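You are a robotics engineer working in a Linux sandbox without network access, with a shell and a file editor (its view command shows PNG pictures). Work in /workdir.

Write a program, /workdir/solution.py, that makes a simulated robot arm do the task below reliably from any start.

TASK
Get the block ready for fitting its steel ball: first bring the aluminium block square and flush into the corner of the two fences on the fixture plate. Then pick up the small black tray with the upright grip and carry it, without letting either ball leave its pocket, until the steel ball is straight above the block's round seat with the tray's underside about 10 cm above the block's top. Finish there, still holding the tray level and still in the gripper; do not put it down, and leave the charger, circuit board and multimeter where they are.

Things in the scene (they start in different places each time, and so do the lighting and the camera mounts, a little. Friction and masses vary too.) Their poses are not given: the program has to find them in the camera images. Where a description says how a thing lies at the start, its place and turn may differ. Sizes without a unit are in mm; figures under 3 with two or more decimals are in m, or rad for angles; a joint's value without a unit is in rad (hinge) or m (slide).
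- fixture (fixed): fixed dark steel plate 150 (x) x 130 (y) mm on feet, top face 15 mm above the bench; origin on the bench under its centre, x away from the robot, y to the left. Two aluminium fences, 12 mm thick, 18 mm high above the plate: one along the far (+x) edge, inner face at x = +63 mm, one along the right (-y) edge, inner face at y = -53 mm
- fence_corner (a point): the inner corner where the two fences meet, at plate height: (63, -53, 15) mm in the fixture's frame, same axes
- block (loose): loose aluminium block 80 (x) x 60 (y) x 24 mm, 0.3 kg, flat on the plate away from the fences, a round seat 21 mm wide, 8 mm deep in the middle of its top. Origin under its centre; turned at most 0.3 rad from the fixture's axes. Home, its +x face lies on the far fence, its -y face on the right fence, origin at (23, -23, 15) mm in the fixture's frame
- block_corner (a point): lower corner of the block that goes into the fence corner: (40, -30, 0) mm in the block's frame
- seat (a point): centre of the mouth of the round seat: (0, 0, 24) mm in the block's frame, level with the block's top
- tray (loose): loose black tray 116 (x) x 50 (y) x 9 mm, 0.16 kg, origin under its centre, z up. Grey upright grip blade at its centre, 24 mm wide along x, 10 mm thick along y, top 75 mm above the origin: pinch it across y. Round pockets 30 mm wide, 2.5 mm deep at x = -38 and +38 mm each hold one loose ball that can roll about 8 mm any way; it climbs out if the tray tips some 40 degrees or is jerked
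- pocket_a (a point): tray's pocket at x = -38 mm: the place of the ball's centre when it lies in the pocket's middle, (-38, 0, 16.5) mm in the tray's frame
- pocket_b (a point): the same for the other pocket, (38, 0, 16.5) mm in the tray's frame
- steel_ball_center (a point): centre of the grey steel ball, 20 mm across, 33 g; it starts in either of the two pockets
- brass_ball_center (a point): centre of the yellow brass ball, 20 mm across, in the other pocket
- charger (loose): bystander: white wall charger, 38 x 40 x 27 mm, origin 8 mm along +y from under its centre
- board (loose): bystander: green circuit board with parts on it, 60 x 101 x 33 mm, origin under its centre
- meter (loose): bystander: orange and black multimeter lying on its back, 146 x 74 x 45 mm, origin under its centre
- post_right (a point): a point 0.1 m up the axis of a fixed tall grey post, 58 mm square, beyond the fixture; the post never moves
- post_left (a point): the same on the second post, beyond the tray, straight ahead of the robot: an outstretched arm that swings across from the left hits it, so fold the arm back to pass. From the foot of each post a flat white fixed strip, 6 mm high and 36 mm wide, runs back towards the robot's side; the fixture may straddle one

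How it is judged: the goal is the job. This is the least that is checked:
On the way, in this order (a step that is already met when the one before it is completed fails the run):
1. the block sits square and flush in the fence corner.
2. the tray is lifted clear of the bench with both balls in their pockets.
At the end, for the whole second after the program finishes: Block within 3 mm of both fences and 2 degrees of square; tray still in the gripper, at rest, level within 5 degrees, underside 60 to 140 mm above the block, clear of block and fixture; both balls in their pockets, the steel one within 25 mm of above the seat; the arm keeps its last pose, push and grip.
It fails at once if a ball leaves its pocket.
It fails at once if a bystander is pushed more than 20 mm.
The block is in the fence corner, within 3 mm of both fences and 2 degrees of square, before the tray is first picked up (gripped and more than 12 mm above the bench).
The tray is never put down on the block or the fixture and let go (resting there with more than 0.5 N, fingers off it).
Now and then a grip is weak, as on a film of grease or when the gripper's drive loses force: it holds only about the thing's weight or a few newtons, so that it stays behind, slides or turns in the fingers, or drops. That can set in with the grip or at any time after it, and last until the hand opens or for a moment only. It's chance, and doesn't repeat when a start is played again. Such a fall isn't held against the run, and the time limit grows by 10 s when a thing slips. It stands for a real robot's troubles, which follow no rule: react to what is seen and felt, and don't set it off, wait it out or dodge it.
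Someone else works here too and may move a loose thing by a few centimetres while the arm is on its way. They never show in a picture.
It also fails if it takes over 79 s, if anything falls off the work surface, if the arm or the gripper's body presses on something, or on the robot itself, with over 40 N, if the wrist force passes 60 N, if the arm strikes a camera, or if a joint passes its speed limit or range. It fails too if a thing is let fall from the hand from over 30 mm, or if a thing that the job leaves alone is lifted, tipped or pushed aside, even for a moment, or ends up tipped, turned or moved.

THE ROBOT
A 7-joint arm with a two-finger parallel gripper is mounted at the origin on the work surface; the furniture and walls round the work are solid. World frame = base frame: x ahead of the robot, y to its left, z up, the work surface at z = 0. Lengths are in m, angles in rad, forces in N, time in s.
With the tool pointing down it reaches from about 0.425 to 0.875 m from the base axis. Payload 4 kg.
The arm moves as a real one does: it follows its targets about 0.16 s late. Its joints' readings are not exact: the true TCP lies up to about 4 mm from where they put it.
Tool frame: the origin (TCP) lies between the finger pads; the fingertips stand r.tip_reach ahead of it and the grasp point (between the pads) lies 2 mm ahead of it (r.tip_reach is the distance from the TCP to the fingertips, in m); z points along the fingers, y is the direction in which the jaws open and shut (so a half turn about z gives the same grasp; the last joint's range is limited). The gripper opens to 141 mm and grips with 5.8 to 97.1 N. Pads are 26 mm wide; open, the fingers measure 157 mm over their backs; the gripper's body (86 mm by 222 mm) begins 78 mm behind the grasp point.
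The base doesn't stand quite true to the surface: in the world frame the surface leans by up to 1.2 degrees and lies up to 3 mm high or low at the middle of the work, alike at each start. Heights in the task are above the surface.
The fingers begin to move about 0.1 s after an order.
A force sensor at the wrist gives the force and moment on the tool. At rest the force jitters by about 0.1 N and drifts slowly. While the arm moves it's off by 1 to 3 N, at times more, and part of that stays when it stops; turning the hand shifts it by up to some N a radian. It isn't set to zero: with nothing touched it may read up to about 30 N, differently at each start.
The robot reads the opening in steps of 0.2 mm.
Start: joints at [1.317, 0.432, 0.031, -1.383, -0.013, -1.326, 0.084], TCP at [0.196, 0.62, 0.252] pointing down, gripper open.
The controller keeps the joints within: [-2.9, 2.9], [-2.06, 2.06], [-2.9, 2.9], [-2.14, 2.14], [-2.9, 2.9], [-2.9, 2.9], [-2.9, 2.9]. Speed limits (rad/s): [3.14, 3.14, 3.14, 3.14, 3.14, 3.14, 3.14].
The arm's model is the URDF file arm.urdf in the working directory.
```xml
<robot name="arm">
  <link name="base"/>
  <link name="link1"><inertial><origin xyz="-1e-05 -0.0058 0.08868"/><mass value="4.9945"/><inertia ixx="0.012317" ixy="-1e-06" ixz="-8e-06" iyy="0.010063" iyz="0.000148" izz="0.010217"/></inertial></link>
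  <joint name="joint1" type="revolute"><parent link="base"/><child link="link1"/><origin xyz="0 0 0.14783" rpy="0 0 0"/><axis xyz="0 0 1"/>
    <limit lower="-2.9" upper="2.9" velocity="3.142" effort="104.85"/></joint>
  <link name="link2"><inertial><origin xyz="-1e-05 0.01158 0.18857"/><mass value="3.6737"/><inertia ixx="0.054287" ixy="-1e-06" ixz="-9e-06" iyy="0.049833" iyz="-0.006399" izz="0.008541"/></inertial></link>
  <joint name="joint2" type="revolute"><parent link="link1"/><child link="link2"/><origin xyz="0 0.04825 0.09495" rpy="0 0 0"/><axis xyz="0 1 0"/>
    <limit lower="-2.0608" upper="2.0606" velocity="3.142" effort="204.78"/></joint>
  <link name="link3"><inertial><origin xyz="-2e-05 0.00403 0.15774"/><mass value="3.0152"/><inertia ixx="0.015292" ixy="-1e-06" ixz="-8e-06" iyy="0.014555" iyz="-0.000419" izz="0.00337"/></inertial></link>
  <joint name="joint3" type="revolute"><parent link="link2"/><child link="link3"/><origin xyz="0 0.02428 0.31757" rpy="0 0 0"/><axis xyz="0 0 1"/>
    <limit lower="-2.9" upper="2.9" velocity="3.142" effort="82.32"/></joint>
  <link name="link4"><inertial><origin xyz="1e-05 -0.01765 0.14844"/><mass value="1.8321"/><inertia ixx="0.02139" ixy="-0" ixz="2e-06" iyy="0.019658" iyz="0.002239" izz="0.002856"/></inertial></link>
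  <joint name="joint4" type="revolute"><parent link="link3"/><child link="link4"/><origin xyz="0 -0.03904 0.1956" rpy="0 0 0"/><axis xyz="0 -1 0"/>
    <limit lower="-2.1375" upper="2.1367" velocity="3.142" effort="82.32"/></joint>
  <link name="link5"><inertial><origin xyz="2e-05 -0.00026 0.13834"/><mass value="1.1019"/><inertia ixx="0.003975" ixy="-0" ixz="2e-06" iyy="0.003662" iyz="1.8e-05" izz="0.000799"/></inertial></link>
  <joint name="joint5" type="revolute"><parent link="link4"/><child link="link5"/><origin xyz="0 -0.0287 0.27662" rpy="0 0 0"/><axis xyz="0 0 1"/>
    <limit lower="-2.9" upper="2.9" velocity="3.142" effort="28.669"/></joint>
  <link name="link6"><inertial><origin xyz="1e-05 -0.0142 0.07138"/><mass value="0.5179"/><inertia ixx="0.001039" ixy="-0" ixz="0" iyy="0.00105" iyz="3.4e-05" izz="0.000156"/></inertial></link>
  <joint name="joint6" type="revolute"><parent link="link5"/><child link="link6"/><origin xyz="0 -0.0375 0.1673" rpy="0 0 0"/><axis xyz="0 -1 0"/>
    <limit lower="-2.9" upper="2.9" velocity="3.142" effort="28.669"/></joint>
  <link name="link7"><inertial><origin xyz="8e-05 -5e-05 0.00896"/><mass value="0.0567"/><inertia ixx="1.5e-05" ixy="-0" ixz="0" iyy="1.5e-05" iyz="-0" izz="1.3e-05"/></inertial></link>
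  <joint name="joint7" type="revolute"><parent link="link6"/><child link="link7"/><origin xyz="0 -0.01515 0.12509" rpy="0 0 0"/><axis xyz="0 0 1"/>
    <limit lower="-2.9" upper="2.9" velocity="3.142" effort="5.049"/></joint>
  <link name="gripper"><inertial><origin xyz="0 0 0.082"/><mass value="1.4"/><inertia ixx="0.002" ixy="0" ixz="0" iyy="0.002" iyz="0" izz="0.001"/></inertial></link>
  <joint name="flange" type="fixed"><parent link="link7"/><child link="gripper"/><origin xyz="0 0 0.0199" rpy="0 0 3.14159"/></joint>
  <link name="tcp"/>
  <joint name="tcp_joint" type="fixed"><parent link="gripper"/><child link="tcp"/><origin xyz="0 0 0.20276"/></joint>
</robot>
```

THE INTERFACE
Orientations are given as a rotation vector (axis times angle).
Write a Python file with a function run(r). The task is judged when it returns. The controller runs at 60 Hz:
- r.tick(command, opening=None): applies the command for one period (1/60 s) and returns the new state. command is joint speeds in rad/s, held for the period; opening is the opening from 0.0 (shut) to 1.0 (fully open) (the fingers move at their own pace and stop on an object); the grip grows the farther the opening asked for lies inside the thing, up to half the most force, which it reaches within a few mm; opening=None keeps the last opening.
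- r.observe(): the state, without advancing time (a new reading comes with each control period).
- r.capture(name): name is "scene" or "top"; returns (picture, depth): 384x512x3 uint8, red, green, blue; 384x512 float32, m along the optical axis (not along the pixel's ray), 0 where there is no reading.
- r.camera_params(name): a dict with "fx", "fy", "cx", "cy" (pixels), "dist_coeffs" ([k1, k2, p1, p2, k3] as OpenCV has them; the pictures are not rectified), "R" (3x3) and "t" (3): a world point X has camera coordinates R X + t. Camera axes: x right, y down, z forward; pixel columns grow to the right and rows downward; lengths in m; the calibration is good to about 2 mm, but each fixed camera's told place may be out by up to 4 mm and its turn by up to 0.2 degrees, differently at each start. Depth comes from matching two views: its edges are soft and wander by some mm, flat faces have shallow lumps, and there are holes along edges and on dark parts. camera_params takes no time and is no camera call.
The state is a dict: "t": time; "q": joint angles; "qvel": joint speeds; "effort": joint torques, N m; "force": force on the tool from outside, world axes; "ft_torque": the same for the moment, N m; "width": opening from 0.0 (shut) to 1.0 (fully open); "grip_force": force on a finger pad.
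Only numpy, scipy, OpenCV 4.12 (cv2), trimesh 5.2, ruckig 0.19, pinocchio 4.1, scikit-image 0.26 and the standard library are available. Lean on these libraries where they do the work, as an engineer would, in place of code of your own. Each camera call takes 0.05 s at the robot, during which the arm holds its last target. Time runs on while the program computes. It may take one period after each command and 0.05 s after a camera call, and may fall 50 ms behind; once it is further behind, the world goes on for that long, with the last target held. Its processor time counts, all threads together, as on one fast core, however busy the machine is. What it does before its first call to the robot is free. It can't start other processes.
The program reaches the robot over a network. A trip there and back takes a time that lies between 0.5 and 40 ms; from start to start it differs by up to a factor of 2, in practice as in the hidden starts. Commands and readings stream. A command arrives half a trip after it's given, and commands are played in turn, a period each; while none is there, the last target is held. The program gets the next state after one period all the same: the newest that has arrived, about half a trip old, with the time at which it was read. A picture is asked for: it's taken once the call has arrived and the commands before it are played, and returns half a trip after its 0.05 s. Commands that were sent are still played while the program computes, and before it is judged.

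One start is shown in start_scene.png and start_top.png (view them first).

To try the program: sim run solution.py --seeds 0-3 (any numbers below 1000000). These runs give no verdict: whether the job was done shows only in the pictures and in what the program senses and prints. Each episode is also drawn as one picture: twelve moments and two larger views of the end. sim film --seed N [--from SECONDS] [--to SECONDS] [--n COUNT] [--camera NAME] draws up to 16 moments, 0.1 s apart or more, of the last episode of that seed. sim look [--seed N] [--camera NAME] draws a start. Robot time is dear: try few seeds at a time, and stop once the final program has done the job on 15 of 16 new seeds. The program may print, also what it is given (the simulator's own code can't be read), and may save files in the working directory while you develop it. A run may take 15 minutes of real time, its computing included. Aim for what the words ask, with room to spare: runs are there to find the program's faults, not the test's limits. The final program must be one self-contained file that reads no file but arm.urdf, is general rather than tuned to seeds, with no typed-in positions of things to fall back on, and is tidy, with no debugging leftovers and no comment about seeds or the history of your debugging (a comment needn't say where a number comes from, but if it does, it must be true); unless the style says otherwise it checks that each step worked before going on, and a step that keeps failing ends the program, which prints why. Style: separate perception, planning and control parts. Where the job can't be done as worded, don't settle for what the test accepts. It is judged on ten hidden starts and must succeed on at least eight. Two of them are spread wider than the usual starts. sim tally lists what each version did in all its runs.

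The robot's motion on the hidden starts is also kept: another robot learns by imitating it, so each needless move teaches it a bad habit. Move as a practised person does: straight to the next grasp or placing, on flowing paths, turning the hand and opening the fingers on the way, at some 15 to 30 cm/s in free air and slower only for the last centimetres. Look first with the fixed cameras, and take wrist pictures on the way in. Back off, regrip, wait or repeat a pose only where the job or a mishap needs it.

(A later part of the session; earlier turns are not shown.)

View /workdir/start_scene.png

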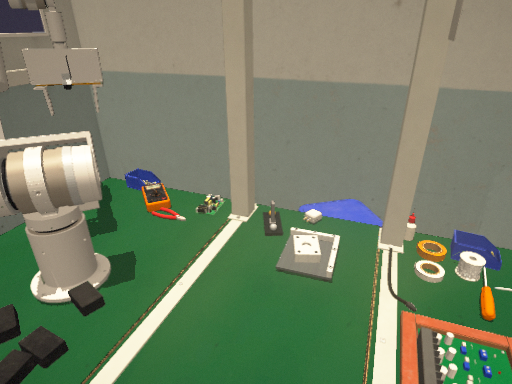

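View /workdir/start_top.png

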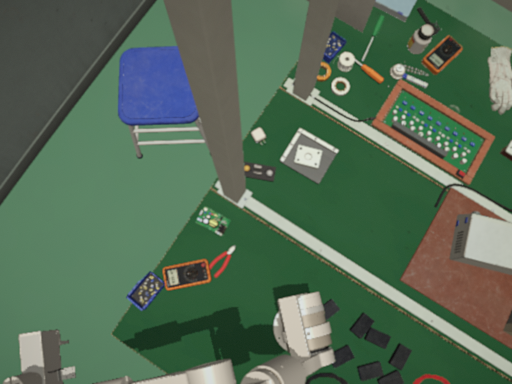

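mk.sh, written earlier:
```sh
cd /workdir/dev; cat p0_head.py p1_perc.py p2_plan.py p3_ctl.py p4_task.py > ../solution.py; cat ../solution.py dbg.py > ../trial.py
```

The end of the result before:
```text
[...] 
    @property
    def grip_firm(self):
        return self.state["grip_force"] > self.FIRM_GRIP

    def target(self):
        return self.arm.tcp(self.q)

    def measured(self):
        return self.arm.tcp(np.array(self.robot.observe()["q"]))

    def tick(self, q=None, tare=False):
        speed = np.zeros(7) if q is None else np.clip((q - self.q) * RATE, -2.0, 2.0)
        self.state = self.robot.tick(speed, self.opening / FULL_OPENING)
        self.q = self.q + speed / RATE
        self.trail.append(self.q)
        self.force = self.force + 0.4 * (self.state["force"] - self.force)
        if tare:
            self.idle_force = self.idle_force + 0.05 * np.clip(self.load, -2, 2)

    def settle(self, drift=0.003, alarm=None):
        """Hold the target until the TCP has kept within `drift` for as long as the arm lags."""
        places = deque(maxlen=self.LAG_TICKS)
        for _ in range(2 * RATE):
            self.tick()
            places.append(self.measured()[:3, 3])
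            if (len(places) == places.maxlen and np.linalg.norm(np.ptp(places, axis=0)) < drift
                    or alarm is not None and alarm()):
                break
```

```bash
cd /workdir; ls; cat dev/mk.sh; wc -l solution.py; awk 'length>108{print FILENAME": "FNR": "length}' dev/p*.py; grep -n "seed" solution.py; sed -n 1,40p solution.py; sim tally
```

```bash
cd /workdir; cat dev/p4_task.py; cat dev/dbg.py; cat dev/brief.py
```

```text
arm.urdf
data
dev
fault.py
pics
solution.py
start_scene.png
start_top.png
trial.py
cd /workdir/dev; cat p0_head.py p1_perc.py p2_plan.py p3_ctl.py p4_task.py > ../solution.py; cat ../solution.py dbg.py > ../trial.py
1482 solution.py
dev/p2_plan.py: 83: 112
dev/p2_plan.py: 333: 109
dev/p2_plan.py: 434: 109
dev/p4_task.py: 203: 109
396:        seed = points[owner == heights.argmax(), :2].mean(0)
397:        near = np.linalg.norm(points[:, :2] - seed, axis=1) < 0.095
"""Push the block into the fence corner, then hold the tray's steel ball over the block's seat.

Parts: geometry, perception (fixed cameras), planning (collision-aware joint paths),
control (path following, force-guided pushing, gripping) and the task that ties them together.
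All poses are 4x4 matrices in the bench frame: the world frame, levelled to the measured bench.
"""
from collections import Counter, deque
from dataclasses import dataclass
from itertools import islice

import cv2
import numpy as np
import pinocchio as pin
from scipy.interpolate import CubicSpline
from scipy.ndimage import uniform_filter1d
from scipy.optimize import least_squares
from scipy.spatial import cKDTree

cv2.setNumThreads(1)


class TaskError(Exception):
    """A step that cannot be done; the message says why."""


# ======================================================================================
# Geometry
# ======================================================================================

UP = np.array([0.0, 0.0, 1.0])


def pose(position=(0, 0, 0), rotvec=(0, 0, 0)):
    T = np.eye(4)
    T[:3, :3] = pin.exp3(np.array(rotvec, float))
    T[:3, 3] = position
    return T


def flat_pose(x, y, z, yaw):
versions 1-6: 27 runs
version 7, trial.py: 7 runs, on seeds 6-11,103; peak wrist force 18 N, highest fall 0 mm, largest shift of a thing to be left alone 0 mm
version 8, fault.py: 1 runs, on seeds 2; peak wrist force 16 N, highest fall 0 mm, largest shift of a thing to be left alone 0 mm
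version 9, fault.py: 1 runs, on seeds 7; peak wrist force 18 N, highest fall 0 mm, largest shift of a thing to be left alone 0 mm
version 10, fault.py: 1 runs, on seeds 2; peak wrist force 16 N, highest fall 0 mm, largest shift of a thing to be left alone 0 mm
version 11, fault.py: 1 runs, on seeds 4; peak wrist force 40 N, highest fall 0 mm, largest shift of a thing to be left alone 0 mm
version 12, fault.py: 1 runs, on seeds 7; peak wrist force 18 N, highest fall 42 mm, largest shift of a thing to be left alone 0 mm
version 13, fault.py: 1 runs, on seeds 9; peak wrist force 14 N, highest fall 1 mm, largest shift of a thing to be left alone 0 mm
version 14, fault.py: 1 runs, on seeds 4; peak wrist force 16 N, highest fall 0 mm, largest shift of a thing to be left alone 0 mm
version 15, fault.py: 1 runs, on seeds 9; peak wrist force 14 N, highest fall 0 mm, largest shift of a thing to be left alone 0 mm
version 16, fault.py: 1 runs, on seeds 9; peak wrist force 17 N, highest fall 4 mm, largest shift of a thing to be left alone 0 mm
version 17, trial.py: 12 runs, on seeds 20-31; peak wrist force 18 N, highest fall 0 mm, largest shift of a thing to be left alone 0 mm
version 18, trial.py: 4 runs, on seeds 0,9,24,30; peak wrist force 16 N, highest fall 0 mm, largest shift of a thing to be left alone 0 mm
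The program as it stands hasn't run.
```

```text
# ======================================================================================
# Task
# ======================================================================================

WEAKENED = "the grip has lost its force"


class Task:
    """The steps of the job. Each returns None when it worked, or else what went wrong."""

    MAX_FAILURES = 5

    def __init__(self, robot, arm):
        self.arm = arm
        self.control = Controller(robot, arm)
        self.seen = Perception(robot)
        arm.stand_on(self.seen.base)
        self.seen.survey(lambda points: arm.covers(self.control.q, points))
        self.way_out = []        # waypoints that take the hand clear of where it is
        self.unsure = False      # the things have to be found anew
        self.block_home = False
        self.cramped = False     # the hand has no room to pinch the blade where the tray stands
        self.grip = None         # TCP pose at which the tray was gripped
        self.held = None         # the tray's pose in the tool frame while it is gripped
        self.slipped = False     # the tray has moved in this grip
        self.regrip = False      # this grip is not to be trusted any further
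        self.done = False

    def run(self):
        failures = Counter()
        while not self.done:
            step = self.next_step()
            trouble = step()
            if trouble is not None:
                print(f"{step.__name__}: {trouble}")
                failures[step] += 1
                if failures[step] >= self.MAX_FAILURES:
                    raise TaskError(f"{step.__name__} keeps failing: {trouble}")

    def next_step(self):
        if self.held is not None:
            return self.carry_tray if self.block_home and not self.regrip else self.set_tray_down
        if self.unsure:
            return self.look_again
        if not self.block_home:
            return self.push_block
        return self.make_room if self.cramped else self.take_tray

    # ---- Steps

    def push_block(self):
        """Slide the block home and press it until both fences push back."""
        seen, control, planned = self.seen, self.control, self.seen.block

        def last_look():
            self.track(seen.track_block, seen.look("scene"))
            return "the block has been moved" if self.displaced(planned, seen.block) else None

        path = self.plan(push_options(seen.fixture, seen.block), "the block")
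        control.set_opening(APPROACH_OPENING)
        trouble = self.move(path, events=[(path.lead_in + 0.3, last_look)], touch_from=path.lead_in + 3)
        if trouble == BUMPED:
            self.way_out, self.unsure = along_fingers(control.target(), [(0.04, 0.15)]), True
        if trouble is not None:
            return trouble
        far, right = seen.fixture[:3, 0], -seen.fixture[:3, 1]
        firm = control.press([right], [7.0], ticks=2) and control.press([far, right], [11.0, 7.0], ticks=6)
        self.way_out = after_push(seen.fixture, control.measured())
        if not firm or separation(control.measured(), path.goal)[0] > 0.012:
            self.unsure = True
            return "the block did not come up against both fences"
        seen.block, self.block_home = seen.fixture @ BLOCK_HOME, True
        self.track(seen.track_tray, seen.look("scene"))
        return None

    def take_tray(self):
        """Pinch the blade across its thickness, in a way that can also reach above the seat."""
        tray = self.seen.tray
        for path in self.paths(carrying_grips(tray)):
            if self.can_carry(tray, path.goal, path.end):
                return self.pinch(path, thickness=2 * BLADE.high[1])
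        self.cramped = True
        return "the hand has no room where the tray stands"

    def make_room(self):
        """Slide the tray along the bench to where the hand can pinch the blade across its thickness."""
        seen, control = self.seen, self.control
        self.cramped = False
        grips = roomy_places(self.arm, seen, *seen.bench_points(seen.look("scene", "top")))
        grips = islice(Planner(self.arm, Obstacles(seen, tray=False)).ranked(control.q, grips), 40)
        places = list(islice((option.goal for option, q in grips
                              if self.can_carry(option.goal, option.lead_in[-1].pose, q)), 4))
        for path in self.paths(shifting_grips(seen.tray)):
            held = inverse(path.goal) @ seen.tray
            planner = Planner(self.arm, Obstacles(seen, held))
            for place in places:
                skim = slide_option(path.goal, place @ inverse(held))
                slide = planner.path(path.end, [], skim, path.end, level=path.goal)
                if slide is None:
                    continue
                trouble = self.pinch(path, thickness=2 * BLADE.high[0])
                if trouble is None:
                    seen.tray = place
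                    trouble = self.put_down(slide, touch_from=len(slide.knots) - 2)
                return trouble
        raise TaskError("no room to pinch the tray's blade, and no free place to slide it to")

    def carry_tray(self):
        """Lift the tray and bring it above the seat, checking the grip after the lift and at the end."""
        seen, control = self.seen, self.control

        def grip_holds():
            self.regrip = self.inspect_tray("scene")[2] or not control.grip_firm
            return "the tray slid in the fingers" if self.regrip else None

        def grip_fails():
            return self.tray_lost() or (None if control.grip_firm else WEAKENED)

        yaw = yaw_of(control.target() @ self.held)
        level = flat_pose(0, 0, 0, yaw) @ inverse(self.held)
        self.way_out = lift_waypoints(control.target(), self.held)
        events = [(len(self.way_out), grip_holds)] if self.way_out else []
        path = next(self.paths(hover_options(seen, self.held, yaw), level), None)
        if path is None:
            self.regrip, self.way_out = True, []
            return "no safe path to the place above the seat"
        trouble = self.move(path, events=events, alarm=grip_fails) or self.check_finish() or grip_fails()
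        if trouble == WEAKENED:
            grip_holds()
        if self.tray_lost():
            trouble = self.tray_lost()
            control.open()
            self.held = None
            self.track(seen.track_tray, seen.look("scene"))
        self.done = trouble is None
        return trouble

    def set_tray_down(self):
        """Stand the tray on the bench where it was, and grip it anew unless the block needs the hand."""
        seen, place = self.seen, self.seen.tray
        self.inspect_tray("scene")
        options = set_down_options(place, self.held, self.grip, self.control.target())
        path = next((path for option in options for path in self.paths([option], level=option.goal)), None)
        if path is None:
            raise TaskError("no safe path to the tray's place on the bench")
        trouble = self.put_down(path, touch_from=len(path.knots) - 2.5)
        if trouble is None and self.block_home:
            self.track(seen.track_tray, seen.look("scene"))
            if not self.displaced(place, seen.tray):
                self.way_out, seen.tray = [], place
                again = Option(0.0, [Waypoint(self.grip, 0.06)], self.grip)
                return self.pinch(self.plan([again], "the blade"), thickness=2 * BLADE.high[1])
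        return trouble

    def look_again(self):
        """Draw the hand out of the cameras' way and find the block and the tray anew."""
        seen = self.seen
        trouble = self.move(self.plan(clear_view_options(seen.fixture), "a place out of the cameras' way"))
        self.control.settle()
        views = seen.look("scene", "top")
        seen.find_tray(views)
        if seen.pocket_empty(views, seen.tray):
            raise TaskError("a ball has left its pocket")
        if not self.block_home or self.check_block(views[:1]):
            seen.find_block(views)
        self.unsure = False
        return trouble

    # ---- Parts of steps

    def paths(self, options, level=None):
        planner = Planner(self.arm, Obstacles(self.seen, self.held))
        return planner.paths(self.control.q, self.way_out, options, level)

    def plan(self, options, destination, level=None):
        for path in self.paths(options, level):
            return path
        raise TaskError(f"no safe path to {destination}")

    def can_carry(self, tray, grip, q):
        """Whether the tray, gripped so with the joints at q, can be brought above the seat."""
        held = inverse(grip) @ tray
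        options = hover_options(self.seen, held, yaw_of(tray))
        planner = Planner(self.arm, Obstacles(self.seen, held))
        return any(planner.paths(q, lift_waypoints(grip, held), options, level=grip))

    def move(self, path, **watching):
        self.way_out = []
        return self.control.follow(path, **watching)

    def pinch(self, path, thickness):
        """Go to the blade and close on it, looking at the things once more on the way in."""
        seen, control, planned = self.seen, self.control, self.seen.tray

        def last_look():
            views = seen.look("scene")
            self.track(seen.track_tray, views)
            moved = "the tray has been moved" if self.displaced(planned, seen.tray) else None
            return self.check_block(views) or moved

        control.set_opening(APPROACH_OPENING)
        trouble = self.move(path, events=[(path.lead_in + 0.1, last_look),
                                          (path.lead_in + 2, lambda: control.set_opening(thickness + 0.02))])
        if trouble not in (None, BUMPED):
            return trouble
        for _ in range(3):
            if trouble is not None or not control.close(thickness):
                break
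            if control.grip_firm:
                seen.tray, self.grip, self.held = planned, path.goal, inverse(path.goal) @ planned
                self.slipped = self.regrip = False
                return None
            control.open()
        self.let_go()
        self.unsure = True
        return trouble or "the fingers did not grip the blade"

    def put_down(self, path, touch_from):
        """Follow a path that ends with the tray on the bench, and let go of it there."""
        trouble = self.move(path, alarm=self.tray_lost, touch_from=touch_from)
        self.control.settle()
        if trouble == BUMPED and separation(self.control.measured(), path.goal)[0] > 0.025:
            self.regrip = True
            return trouble
        dropped = self.tray_lost()
        self.let_go()
        self.unsure |= dropped is not None
        return dropped

    def let_go(self):
        self.control.open()
        self.held = None
        self.way_out = along_fingers(self.control.target(), [(0.02, 0.12), (0.05, 0.2)])

    # ---- Checks

    def track(self, tracker, views):
        """Track a thing, with the top camera too if the scene camera does not show it."""
        status = tracker(views)
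        if status != "seen":
            status = tracker(views + self.seen.look("top"))
        self.unsure |= status == "lost"

    def displaced(self, planned, now):
        apart, turned = separation(planned, now)
        return self.unsure or apart > 0.007 or turned > 0.1

    def check_block(self, views, leeway=1.0):
        """Trouble if the block is seen to be out of the corner."""
        status = self.seen.track_block(views)
        far, right, turn = fence_gaps(self.seen.fixture, self.seen.block)
        if status == "lost" or max(far / 0.003, right / 0.003, abs(turn) / np.radians(2)) > leeway:
            self.block_home = False
            self.unsure |= status == "lost"
            return "the block is not flush in the corner"
        return None

    def tray_lost(self):
        return "the tray slipped out of the fingers" if self.control.width < 0.006 else None

    def inspect_tray(self, *cameras):
        """The views, the pose of the tray in the hand and whether it has slipped."""
        hand = self.control.measured()
        views = self.seen.look(*cameras)
        expected = hand @ self.held
        status, tray = self.seen.carried_tray(views, expected)
        slipped = (status == "lost" or expected[2, 3] - tray[2, 3] > 0.007
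                   or abs(tilt_of(tray) - tilt_of(expected)) > np.radians(3))
        if slipped:
            self.held = inverse(hand) @ tray
        return views, tray, slipped

    def check_finish(self):
        """Trouble unless the tray hangs as planned over a block that is still in its corner."""
        self.control.settle(drift=0.0005, alarm=self.tray_lost)
        views, tray, slipped = self.inspect_tray("scene", "top")
        self.control.tick()
        if slipped:
            # A small single slip is made up for by the arm; anything more calls for a new grip.
            self.regrip = self.slipped or (self.seen.tray - self.grip @ self.held)[2, 3] > 0.02
            self.slipped = True
            return "the tray slid in the fingers"
        if self.seen.pocket_empty(views, tray):
            raise TaskError("a ball has left its pocket")
        return self.check_block(views[:1], leeway=2.0)


def run(r):
    arm = ArmModel()
    try:
        Task(r, arm).run()
        print("Done: the block is in the corner and the steel ball is held above its seat.")
    except TaskError as error:
        print(f"Stopped: {error}")


import pickle, time
np.set_printoptions(precision=1, suppress=True, linewidth=170)
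def xyy(T): return np.array([T[0,3]*1000,T[1,3]*1000,np.degrees(yaw_of(T))])
LOG=dict(ticks=[],shots=[],marks=[]); CUR={}
def now(): return '%5.2f'%CUR['r'].observe()['t']
def mark(tag,s): LOG['marks'].append((tag,len(LOG['ticks']),len(LOG['shots']),dict(fixture=s.fixture,block=s.block,tray=s.tray,steel=s.steel,base=s.base,posts=s.posts,clutter=s.clutter,cams=[x.frame for x in s.cameras.values()])))
def wrap(cls,name,after):
    f=getattr(cls,name)
    def g(self,*a,**k):
        o=f(self,*a,**k); after(self,o,*a,**k); return o
    g.__name__=name; setattr(cls,name,g)
def gaps(s): return np.array(fence_gaps(s.fixture,s.block))*[1e3,1e3,57.3]
def _s(s,o,*a): mark('survey',s); print(now(),'survey fx',xyy(s.fixture),'gaps',gaps(s),'tray',xyy(s.tray),'steel',s.steel[0],'post',(inverse(s.tray)@max(s.posts,key=lambda p:p[1,3]))[:2,3]*1e3)
wrap(Perception,'survey',_s)
_tr=Perception._track
def _track(s,v,sh,last,rough):
    CUR['m']=match(v,sh,[last,rough])*100; return _tr(s,v,sh,last,rough)
Perception._track=_track
wrap(Perception,'track_block',lambda s,o,v:(mark('block',s),print(now(),' block',o,len(v),CUR['m'],gaps(s))))
wrap(Perception,'track_tray',lambda s,o,v:(mark('tray',s),print(now(),' tray',o,len(v),CUR['m'],xyy(s.tray))))
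def _c(s,o,v,e):
    o=o[1] if o[0]=='seen' else None
    mark('carried',s); LOG['marks'][-1][3].update(expected=e,got=o,n=len(v))
    if o is None: print(now(),' carried unseen',CUR['m']); return
    d=inverse(e)@o; seat=apply(s.fixture@BLOCK_HOME,SEAT)
    print(now(),' carried',CUR['m'],'d',d[:3,3]*1e3,np.degrees(pin.log3(d[:3,:3])),'tilt %.1f'%np.degrees(tilt_of(o)),'pocket-seat',(apply(o,s.steel*[1,1,0])-seat)*1e3)
wrap(Perception,'carried_tray',_c)
_pl=Planner._linearise
def _lin(s,*a):
    o=_pl(s,*a); CUR['lin']=o; return o
Planner._linearise=_lin
def _pa(s,o,*a,**k):
    if o is not None: o.room=CUR['lin'][5].min()
wrap(Planner,'path',_pa)
_f=Controller.follow
def follow(c,path,**k):
    t=now(); o=_f(c,path,**k); T=c.target()
    print(now(),'move from',t,'room %.0f lean %.0f'%(path.room*1e3,np.degrees(np.pi-tilt_of(T))),'->',o,'load',c.load); return o
Controller.follow=follow
def _p(c,o,d,*a,**k):
    s=CUR['task'].seen; print(now(),'press',o,-np.array(d)@c.load,'Fz %.1f'%c.load[2],'meas',(inverse(s.fixture)@c.measured())[:3,3]*1e3)
wrap(Controller,'press',_p)
wrap(Controller,'close',lambda c,o,*a:print(now(),'close',o,'w %.1f gf %.0f'%(c.width*1e3,c.state['grip_force']),c.load))
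wrap(Task,'__init__',lambda t,o,*a:CUR.update(task=t))
class Spy:
    def __init__(s,r): s.r=r
    def __getattr__(s,n): return getattr(s.r,n)
    def tick(s,c,o=None):
        st=s.r.tick(c,o); LOG['ticks'].append((np.array(c),o,st)); return st
    def capture(s,n):
        a=s.r.observe(); im=s.r.capture(n); LOG['shots'].append((n,len(LOG['ticks']),a,s.r.observe(),im)); return im
_run=run
def run(r):
    CUR['r']=r; spy=Spy(r)
    try:
        _run(spy)
        for _ in range(60): spy.tick(np.zeros(7),LOG['ticks'][-1][1] if LOG['ticks'] else None)
        t=CUR.get('task')
        if t and t.held is not None: print('  after 1 s:',end=''); t.inspect_tray('scene','top')
        else: spy.capture('scene'); spy.capture('top')
    finally:
        LOG['params']={n:r.camera_params(n) for n in TRUST}
        name='%06d'%(int(abs(r.camera_params('scene')['t'][0])*1e7)%1000000); print('log',name)
        pickle.dump(LOG,open('/workdir/data/log_%s.pkl'%name,'wb'))
import sys,re
txt=open(sys.argv[1]).read()
for b in re.split(r'\n(?=seed \d+:)',txt):
    L=[l for l in b.split('\n') if 'drawn' not in l]
    odd=any(re.match(r'\s+[a-z_]+: ',l) and 'printed' not in l for l in L) or 'Done' not in b or re.search('hidden 2|lost|unseen',b)
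    if odd: print('\n'.join(l[:175] for l in L))
    else:
        g=lambda k:[l.strip() for l in L if k in l][-1]
        print(L[0][:24],re.search(r"'wrist_N': [\d.]+",b)[0],'room',min(map(int,re.findall(r'room (\d+)',b))),'lean',re.findall(r'lean (\d+)',b)[-1],g('press')[6:],'| blk',g(' block seen').split('] ')[-1],'|',g('after 1 s').split(') ')[-1].split('tilt')[-1],g('log '))
```

```bash
cd /workdir; cat dev/p1_perc.py
```

```bash
cd /workdir; cat dev/p2_plan.py
```

```bash
cd /workdir; cat dev/p3_ctl.py; sed -n 40,200p dev/p0_head.py; cat dev/audit.py
```

```text
# ======================================================================================
# Perception
# ======================================================================================

DEPTH_TOLERANCE = {"scene": 0.011, "top": 0.015}
TRUST = {"scene": 0.65, "top": 0.35}
MAP_STEP = 0.004


class Camera:
    """A fixed camera; `frame` is its pose."""

    def __init__(self, name, params):
        self.name = name
        self.focal = np.array([params["fx"], params["fy"]])
        self.centre = np.array([params["cx"], params["cy"]])
        self.distortion = np.array(params["dist_coeffs"], float)
        extrinsic = np.eye(4)
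        extrinsic[:3, :3], extrinsic[:3, 3] = params["R"], params["t"]
        self.frame = inverse(extrinsic)

    def project(self, points):
        """Pixels and depths of points."""
        local = (points - self.frame[:3, 3]) @ self.frame[:3, :3]
        depth = np.maximum(local[..., 2], 1e-3)
        x, y = local[..., 0] / depth, local[..., 1] / depth
        k1, k2, p1, p2, k3 = self.distortion
        rr = np.minimum(x * x + y * y, 2.0)
        radial = 1 + rr * (k1 + rr * (k2 + rr * k3))
        u = x * radial + 2 * p1 * x * y + p2 * (rr + 2 * x * x)
        v = y * radial + 2 * p2 * x * y + p1 * (rr + 2 * y * y)
        return np.stack([u, v], -1) * self.focal + self.centre, depth

    def unproject(self, pixels, depths):
        (fx, fy), (cx, cy) = self.focal, self.centre
        K = np.array([[fx, 0, cx], [0, fy, cy], [0, 0, 1]])
        rays = cv2.undistortPoints(pixels.astype(float)[:, None], K, self.distortion)[:, 0]
        return apply(self.frame, np.c_[rays, np.ones(len(rays))] * depths[:, None])


class View:
    """One picture with depth, and the measures taken from it."""

    def __init__(self, camera, picture, depth):
        self.camera = camera
        self.tolerance = DEPTH_TOLERANCE[camera.name]
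        self.depth = cv2.medianBlur(depth, 3)
        self.nearest = cv2.erode(np.where(self.depth > 0, self.depth, np.float32(9)), np.ones((5, 5)))
        red, green, blue = cv2.split(picture.astype(np.float32))
        greenness = (green - np.maximum(red, blue)) / (green + 5)
        self.green = greenness > 0.2
        self.brightness = red
        self.yellow = (red - blue > 0.4 * red + 10) & (red > green)
        bench_level = np.median(green[::4, ::4][greenness[::4, ::4] > 0.3])
        black = ~self.green & (green < 1.15 * bench_level) & (blue < red + 30)
        self.colours = {"metal": ~self.green, "black": black}
        # Pictures in which a thing of that colour stands out high from what surrounds it.
        not_black = np.maximum((green - np.maximum(red, blue)) / (green + 20) / 0.35,
                               np.maximum(green, blue) / bench_level - 0.6)
        self.contrast = {"metal": red * red / 255, "black": -80 * np.clip(not_black, 0, 1)}

    def cloud(self, mask=True, stride=2):
        """Points of the masked pixels, without those on jumps in depth."""
        solid = (self.depth > 0) & (self.depth - self.nearest < 0.04) & mask
        rows, columns = np.nonzero(solid[::stride, ::stride])
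        pixels = np.c_[columns, rows] * stride
        return self.camera.unproject(pixels, self.depth[pixels[:, 1], pixels[:, 0]])

    def locate(self, points):
        """Pixel indices of points, their depths, and whether they are in the picture."""
        pixels, depths = self.camera.project(points)
        whole = np.rint(pixels).astype(int)
        held = np.clip(whole, 0, np.array(self.depth.shape[::-1]) - 1)
        return (held[..., 1], held[..., 0]), depths, (whole == held).all(-1)

    def evidence(self, points, colour):
        """+1 where a surface of that colour is seen at the point, -1 where not, 0 where hidden."""
        index, depths, inside = self.locate(points)
        seen = self.depth[index]
        beyond = np.where(seen > 0, seen - depths, 0)
        match = self.colours[colour][index] & (beyond < self.tolerance)
        return np.where(inside & (beyond > -self.tolerance), np.where(match, 1, -1), 0)

    def unhidden(self, points):
        index, depths, inside = self.locate(points)
        return inside & (self.nearest[index] > depths - 0.028)


class Shape:
    """What a thing looks like: level patches to search for and edges to fit precisely."""

    def __init__(self, colour, boxes, covered=(), sides=False):
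        self.colour, self.boxes, self.covered = colour, boxes, covered
        self.levels = sorted({box.high[2] for box in boxes})
        edges = [self._edges(box, sides) for box in boxes]
        edges = np.concatenate(edges, axis=1)
        buried = np.any([box.distance(edges[0] + 0.002 * edges[2] - 0.001 * edges[3])[0] < 0
                         for box in boxes], axis=0)
        self.points, self.tangents, self.normals, self.outwards = edges[:, ~buried]
        self.reach = np.linalg.norm(self.points[:, :2], axis=1).max() + 0.014
        span = spaced(-self.reach, self.reach, 0.005)
        cells = grid_points(span, span, [self.levels[-1]])
        self.face, self.ring = (cells[mask] for mask in self.patch(self.levels[-1], cells[:, :2]))

    @staticmethod
    def _edges(box, sides):
        """Points round the top (and side) faces, with tangent, face normal and outward direction."""
        axes, bounds, rows = np.eye(3), np.array([box.low, box.high]), []
        faces = [(2, 1)] + [(axis, end) for axis in (0, 1) for end in (0, 1) if sides]
        for axis, end in faces:
            for across in {0, 1, 2} - {axis}:
                along = 3 - axis - across
                for edge in (0, 1):
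                    if across == 2 and edge == 1:
                        continue
                    for s in spaced(*bounds[:, along], 0.004)[1:-1]:
                        point = (axes[axis] * bounds[end] + axes[across] * bounds[edge]
                                 + axes[along] * s)
                        rows.append((point, axes[along], axes[axis] * (2 * end - 1),
                                     axes[across] * (2 * edge - 1)))
        return np.array(rows).transpose(1, 0, 2)

    def patch(self, level, xy):
        """Which of the points lie on the top face at that level, and which just round it."""
        def distance(boxes):
            gaps = [np.maximum(box.low[:2] - xy, xy - box.high[:2]).max(-1) for box in boxes]
            return np.min(gaps + [np.ones(xy.shape[:-1])], axis=0)

        own = distance([box for box in self.boxes if box.high[2] == level])
        above = distance([box for box in self.boxes if box.high[2] > level] + list(self.covered))
        return (own < -0.001) & (above > 0), (own > 0.003) & (own < 0.013)


FIXTURE_SHAPE = Shape("metal", [PLATE, FAR_FENCE, RIGHT_FENCE])
BLOCK_SHAPE = Shape("metal", [BLOCK], sides=True)
TRAY_SHAPE = Shape("black", [TRAY], sides=True,
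                   covered=[Box((-0.05, -0.011, 0), (0.05, 0.011, 0.03))])


def evidence(views, points, colour):
    """What the views that see each point say about it, from -1 to +1."""
    votes = np.array([view.evidence(points, colour) for view in views])
    return votes.sum(0) / np.maximum(np.abs(votes).sum(0), 1)


def match(views, shape, poses):
    """For each pose, how well the shape's top face is seen there: 1 fully, 0 hidden, -1 absent."""
    face, ring = (evidence(views, np.array([apply(T, points) for T in poses]), shape.colour)
                  for points in (shape.face, shape.ring))
    return face.mean(1) - np.maximum(ring, 0).mean(1)


def search_flat(views, shape, height, low, high, yaws, taken=None):
    """Best-matching pose of a shape lying flat at a height within an x, y window, and its score."""
    half = int(np.ceil(shape.reach / MAP_STEP))
    xs, ys = (np.arange(a - half * MAP_STEP, b + (half + 1) * MAP_STEP, MAP_STEP)
              for a, b in zip(low, high))
    maps = []
    for level in shape.levels:
        points = grid_points(xs, ys, [height + level]).reshape(len(xs), len(ys), 3)
        seen = evidence(views, points, shape.colour)
        if taken is not None:
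            seen[taken.distance(points)[0] < 0] = -1
        maps += [seen, np.maximum(seen, 0)]
    maps = np.dstack(maps).astype(np.float32)
    offsets = np.arange(-half, half + 1) * MAP_STEP
    cells = grid_points(offsets, offsets, [0]).reshape(len(offsets), len(offsets), 3)
    best = (-np.inf, None)
    for yaw in yaws:
        local = apply(flat_pose(0, 0, 0, -yaw), cells)[..., :2]
        layers = []
        for level in shape.levels:
            face, ring = shape.patch(level, local)
            layers += [face / face.sum(), -1.0 * ring / ring.sum()]
        template = (np.dstack(layers) / len(shape.levels)).astype(np.float32)
        _, score, _, (j, i) = cv2.minMaxLoc(cv2.matchTemplate(maps, template, cv2.TM_CCORR))
        if score > best[0]:
            best = (score, flat_pose(xs[i + half], ys[j + half], height, yaw))
    return best[1], best[0]


def measure_edges(view, shape, T, reach, usable):
    """Edge points seen in a view: the points, their normals in the picture, their misfit, weights."""
    points = apply(T, shape.points)
    to_camera = (view.camera.frame[:3, 3] - points) @ T[:3, :3]
    to_camera /= np.linalg.norm(to_camera, axis=1, keepdims=True)
    facing = (to_camera * shape.normals).sum(1)
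    outline = (to_camera * shape.outwards).sum(1) < 0
    if shape.colour == "metal":
        # The bright top stands out from the sides, and a side seen broadly from the plate.
        keep = (shape.normals[:, 2] > 0) | (outline & (facing > 0.4))
    else:
        keep = outline & (facing > 0)
    keep &= usable & view.unhidden(points)
    if not keep.any():
        return np.zeros((0, 3)), np.zeros((0, 2)), np.zeros(0), np.zeros(0)
    points = points[keep]
    pixels = view.camera.project(points)[0]
    along, out = (view.camera.project(points + 0.001 * d[keep] @ T[:3, :3].T)[0] - pixels
                  for d in (shape.tangents, shape.outwards))
    normals = along[:, ::-1] * [1, -1] / np.linalg.norm(along, axis=1, keepdims=True)
    normals *= np.sign((normals * out).sum(1, keepdims=True))
    steps = np.arange(-reach - 1, reach + 1.01, 0.25)
    probe = (pixels[:, None] + steps[:, None] * normals[:, None]).astype(np.float32)
    profile = cv2.remap(view.contrast[shape.colour], probe[..., 0], probe[..., 1], cv2.INTER_LINEAR)
    drop = profile[:, :-8] - profile[:, 8:]
    steps = steps[4:-4]
    peak = (drop * np.exp(-0.5 * (steps / reach) ** 2)).argmax(1)
    strength = drop[np.arange(len(drop)), peak]
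    crest = np.maximum(drop - 0.7 * strength[:, None], 0) * (np.abs(steps - steps[peak, None]) < 1.1)
    misfit = (crest * steps).sum(1) / (crest.sum(1) + 1e-6)
    return points, normals, misfit, np.clip((strength - 8) / 30, 0, 1)


FLAT_FREEDOM = np.array([0.01, 0.01, 1e-6, 1e-6, 1e-6, 0.1])


def fit_edges(views, shape, T, freedom=FLAT_FREEDOM, usable=True):
    """Refine a pose on the pictures' edges; `freedom` is how far it may move on its own six axes."""
    moved = np.zeros(6)
    for reach in (3.0, 2.5, 2.0, 1.5, 1.5):
        hessian, gradient = np.diag(freedom ** -2.0), -moved / freedom ** 2
        for view in views:
            points, normals, misfit, weights = measure_edges(view, shape, T, reach, usable)
            axes = T[:3, :3].T[:, None]
            motions = np.concatenate([axes + 0 * points, np.cross(axes, points - T[:3, 3])])
            flow = view.camera.project(points + 1e-4 * motions)[0] - view.camera.project(points)[0]
            slopes = (flow * normals).sum(-1) / 1e-4
            weights = weights * TRUST[view.camera.name] / (1 + (2 * misfit / reach) ** 2)
            hessian += (slopes * weights) @ slopes.T
            gradient += (slopes * weights) @ misfit
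        step = np.linalg.solve(hessian, gradient)
        T, moved = T @ pose(step[:3], step[3:]), moved + step
    return T


def fit_bench(view):
    """Transform from the frame the camera is told in to a frame whose z = 0 is the bench it sees."""
    points = view.cloud(cv2.erode(view.green.astype(np.uint8), np.ones((5, 5))) > 0, stride=3)
    points = points[(np.abs(points[:, 2]) < 0.04) & (points[:, 0] > 0.15)
                    & (np.linalg.norm(points, axis=1) < 0.9)]
    if len(points) < 200:
        raise TaskError(f"the bench is not seen by the {view.camera.name} camera")
    design = np.c_[points[:, :2], np.ones(len(points))]
    inliers = np.ones(len(points), bool)
    for _ in range(3):
        plane = np.linalg.lstsq(design[inliers], points[inliers, 2], rcond=None)[0]
        misfit = np.abs(design @ plane - points[:, 2])
        inliers = misfit < 4 * np.median(misfit)
    return pose((0, 0, -plane[2]), (-plane[1], plane[0], 0))


def find_posts(points):
    """Poses of the two posts: the places where points stand above each other all the way up."""
    points = points[(points[:, 2] > 0.1) & (points[:, 2] < 0.42)]
    posts = []
    for _ in range(2):
        cells, owner = np.unique(np.floor(points[:, :2] / 0.02) @ [1, 1j], return_inverse=True)
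        storeys = np.zeros((len(cells), 21), bool)
        storeys[owner, (points[:, 2] / 0.02).astype(int)] = True
        heights = storeys.sum(1)
        if not len(cells) or heights.max() < 12:
            raise TaskError("the two posts are not seen")
        seed = points[owner == heights.argmax(), :2].mean(0)
        near = np.linalg.norm(points[:, :2] - seed, axis=1) < 0.095
        shell = points[near][::max(1, near.sum() // 300)]
        middle = (np.percentile(shell, 3, axis=0) + np.percentile(shell, 97, axis=0)) / 2

        def misfit(x):
            return POST.at(flat_pose(x[0], x[1], 0, x[2])).distance(shell)[0]

        x = min(([middle[0], middle[1], yaw] for yaw in np.arange(0, 1.57, 0.13)),
                key=lambda guess: np.abs(misfit(guess)).sum())
        x = least_squares(misfit, x, loss="soft_l1", f_scale=0.002, x_scale=[0.01, 0.01, 0.2]).x
        posts.append(flat_pose(x[0], x[1], 0, x[2]))
        points = points[~near]
    return posts


class Perception:
    """Keeps the poses of the things, as seen by the two fixed cameras."""

    FOUND = 0.35

    def __init__(self, robot):
        self.robot = robot
        self.cameras = {name: Camera(name, robot.camera_params(name)) for name in TRUST}
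        self.first_views = self.look("scene", "top")
        levelling = [fit_bench(view) for view in self.first_views]
        for camera, to_bench in zip(self.cameras.values(), levelling):
            camera.frame = to_bench @ camera.frame
        self.base = blend(*levelling, 0.25)
        self.posts = self.clutter = self.bay = None
        self.fixture = self.block = self.tray = self.first_tray = self.steel = None

    def look(self, *names):
        shots = [(name, self.robot.capture(name)) for name in names]
        return [View(self.cameras[name], *shot) for name, shot in shots]

    def survey(self, on_robot):
        """Find everything in the first views; `on_robot` tells which points belong to the robot."""
        views = self.first_views

        def tall_points():
            points = np.vstack([view.cloud() for view in views])
            points = points[(points[:, 2] > 0.09) & (np.linalg.norm(points[:, :2], axis=1) < 1.0)]
            return points[~on_robot(points)]

        feet = np.array([post[:2, 3] for post in find_posts(tall_points())])
        self.bay = (feet.min(0) - [0.3, 0.2], feet.max(0) + [0.15, 0.2])
        self._find_fixture(views)
        points = tall_points()
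        self.posts = find_posts(points)
        for post in self.posts:
            points = points[POST.at(post).distance(points)[0] > 0.025]
        _, first, counts = np.unique(np.floor(points / 0.02) @ [1, 1e3, 1e6],
                                     return_index=True, return_counts=True)
        self.clutter = points[first[counts >= 3]]
        self.find_block(views)
        self.find_tray(views)
        self.first_tray = self.tray

    def _find_fixture(self, views):
        """Find the fixture, and shift the cameras so that they agree on its place."""
        def find(view, window, yaws):
            rough, score = search_flat([view], FIXTURE_SHAPE, 0.0, *window, yaws)
            if score < 0.25:
                return None
            return fit_edges([view], FIXTURE_SHAPE, fit_edges([view], FIXTURE_SHAPE, rough))

        in_scene = find(views[0], self.bay, np.arange(-1.2, 1.3, 0.1))
        if in_scene is None:
            raise TaskError("the fixture is not seen")
        in_top = find(views[1], (in_scene[:2, 3] - 0.02, in_scene[:2, 3] + 0.02), [yaw_of(in_scene)])
        fits = [in_scene, in_scene if in_top is None else in_top]
        self.fixture = blend(*fits, TRUST["top"])
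        for view, fit in zip(views, fits):
            view.camera.frame = shifted(view.camera.frame, self.fixture[:3, 3] - fit[:3, 3])

    def _search_block(self, views):
        middle = self.fixture[:2, 3]
        return search_flat(views, BLOCK_SHAPE, PLATE_TOP, middle - 0.08, middle + 0.08,
                           yaw_of(self.fixture) + np.arange(-0.7, 0.71, 0.1))

    def _fit_block(self, views, rough):
        # Edges beside a fence are left out: the fence's own edges would be taken for them.
        edges = apply(inverse(self.fixture) @ rough, BLOCK_SHAPE.points)
        usable = (edges[:, 0] < FAR_FENCE.low[0] - 0.01) & (edges[:, 1] > RIGHT_FENCE.high[1] + 0.01)
        return fit_edges(views, BLOCK_SHAPE, rough, usable=usable)

    def find_block(self, views):
        """Find the block anywhere on the plate, in views that the arm does not block."""
        rough, score = self._search_block(views)
        if score < self.FOUND:
            raise TaskError("the block is not seen on the fixture")
        self.block = self._fit_block(views, rough)

    def find_tray(self, views):
        """Find the tray anywhere between the posts, in views that the arm does not block."""
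        rough, score = search_flat(views, TRAY_SHAPE, 0.0, *self.bay, np.arange(-1.0, 2.1, 0.15),
                                   taken=FIXTURE_BULK.at(self.fixture))
        if score < self.FOUND:
            raise TaskError("the tray is not seen standing on the bench")
        self.tray = fit_edges(views, TRAY_SHAPE, rough)
        span = spaced(-0.012, 0.012, 0.002)
        yellow = np.zeros(2)
        for view in views:
            for k, pocket in enumerate(POCKETS):
                points = apply(self.tray, pocket + grid_points(span, span, [0]))
                yellow[k] += (view.yellow[view.locate(points)[0]] & view.unhidden(points)).sum()
        if yellow.max() < 10 + 2 * yellow.min():
            raise TaskError("the brass ball is not seen in a pocket")
        self.steel = POCKETS[yellow.argmin()]

    def _track(self, views, shape, last, rough):
        """Whether a thing is "seen", "hidden" or "lost", and which pose to refine."""
        at_last, at_rough = match(views, shape, [last, rough])
        if max(at_last, at_rough) > self.FOUND:
            return "seen", rough if at_rough > at_last + 0.15 else last
        return ("hidden" if at_last > -0.12 else "lost"), last

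    def track_block(self, views):
        status, rough = self._track(views, BLOCK_SHAPE, self.block, self._search_block(views)[0])
        if status == "seen":
            self.block = self._fit_block(views, rough)
        return status

    def track_tray(self, views):
        place, yaws = self.tray[:2, 3], yaw_of(self.tray) + np.arange(-0.7, 0.71, 0.1)
        rough = search_flat(views, TRAY_SHAPE, 0.0, place - 0.08, place + 0.08, yaws,
                            taken=FIXTURE_BULK.at(self.fixture))[0]
        status, rough = self._track(views, TRAY_SHAPE, self.tray, rough)
        if status == "seen":
            self.tray = fit_edges(views, TRAY_SHAPE, rough)
        return status

    def carried_tray(self, views, expected):
        """Status and pose of the tray in the hand, where it can slide down and swing between the pads."""
        pivot = pose(GRIP_HEIGHT * UP)
        poses = [expected @ pivot @ pose(-drop * UP, (0, swing, 0)) @ inverse(pivot)
                 for drop in np.arange(-0.009, 0.043, 0.003) for swing in np.arange(-0.32, 0.33, 0.08)]
        status, rough = self._track(views, TRAY_SHAPE, expected,
                                    poses[match(views, TRAY_SHAPE, poses).argmax()])
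        if status != "seen":
            return status, expected
        freedom = np.array([0.0005, 0.003, 0.01, 0.002, 0.05, 0.02])
        return status, fit_edges(views, TRAY_SHAPE, fit_edges(views, TRAY_SHAPE, rough, freedom), freedom)

    @staticmethod
    def pocket_empty(views, tray):
        """Whether a pocket lies in full view and shows nothing brighter than the tray."""
        span = spaced(-BALL_PLAY, BALL_PLAY, 0.002)
        for pocket in POCKETS:
            points = apply(tray, pocket + grid_points(span, span, [0]))
            verdicts = []
            for view in views:
                if view.unhidden(points).all():
                    black = np.percentile(view.brightness[view.locate(apply(tray, TRAY_SHAPE.face))[0]], 10)
                    verdicts.append(view.brightness[view.locate(points)[0]].max() < 1.3 * black + 15)
            if verdicts and all(verdicts):
                return True
        return False

    def bench_points(self, views):
        """Points of bare bench, and points of the low things on it apart from the tray."""
        bare, things = [], []
        for shots, tray in ((self.first_views, self.first_tray), (views, self.tray)):
            for view in shots:
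                points = view.cloud(view.green)
                bare.append(points[np.abs(points[:, 2]) < 0.015])
                points = view.cloud(cv2.erode((~view.green).astype(np.uint8), np.ones((3, 3))) > 0)
                points = points[(points[:, 2] > -0.01) & (points[:, 2] < 0.05)] * [1, 1, 0]
                things.append(points[TRAY.at(tray).distance(points)[0] > 0.015])
        return np.vstack(bare) * [1, 1, 0], np.vstack(things)
```

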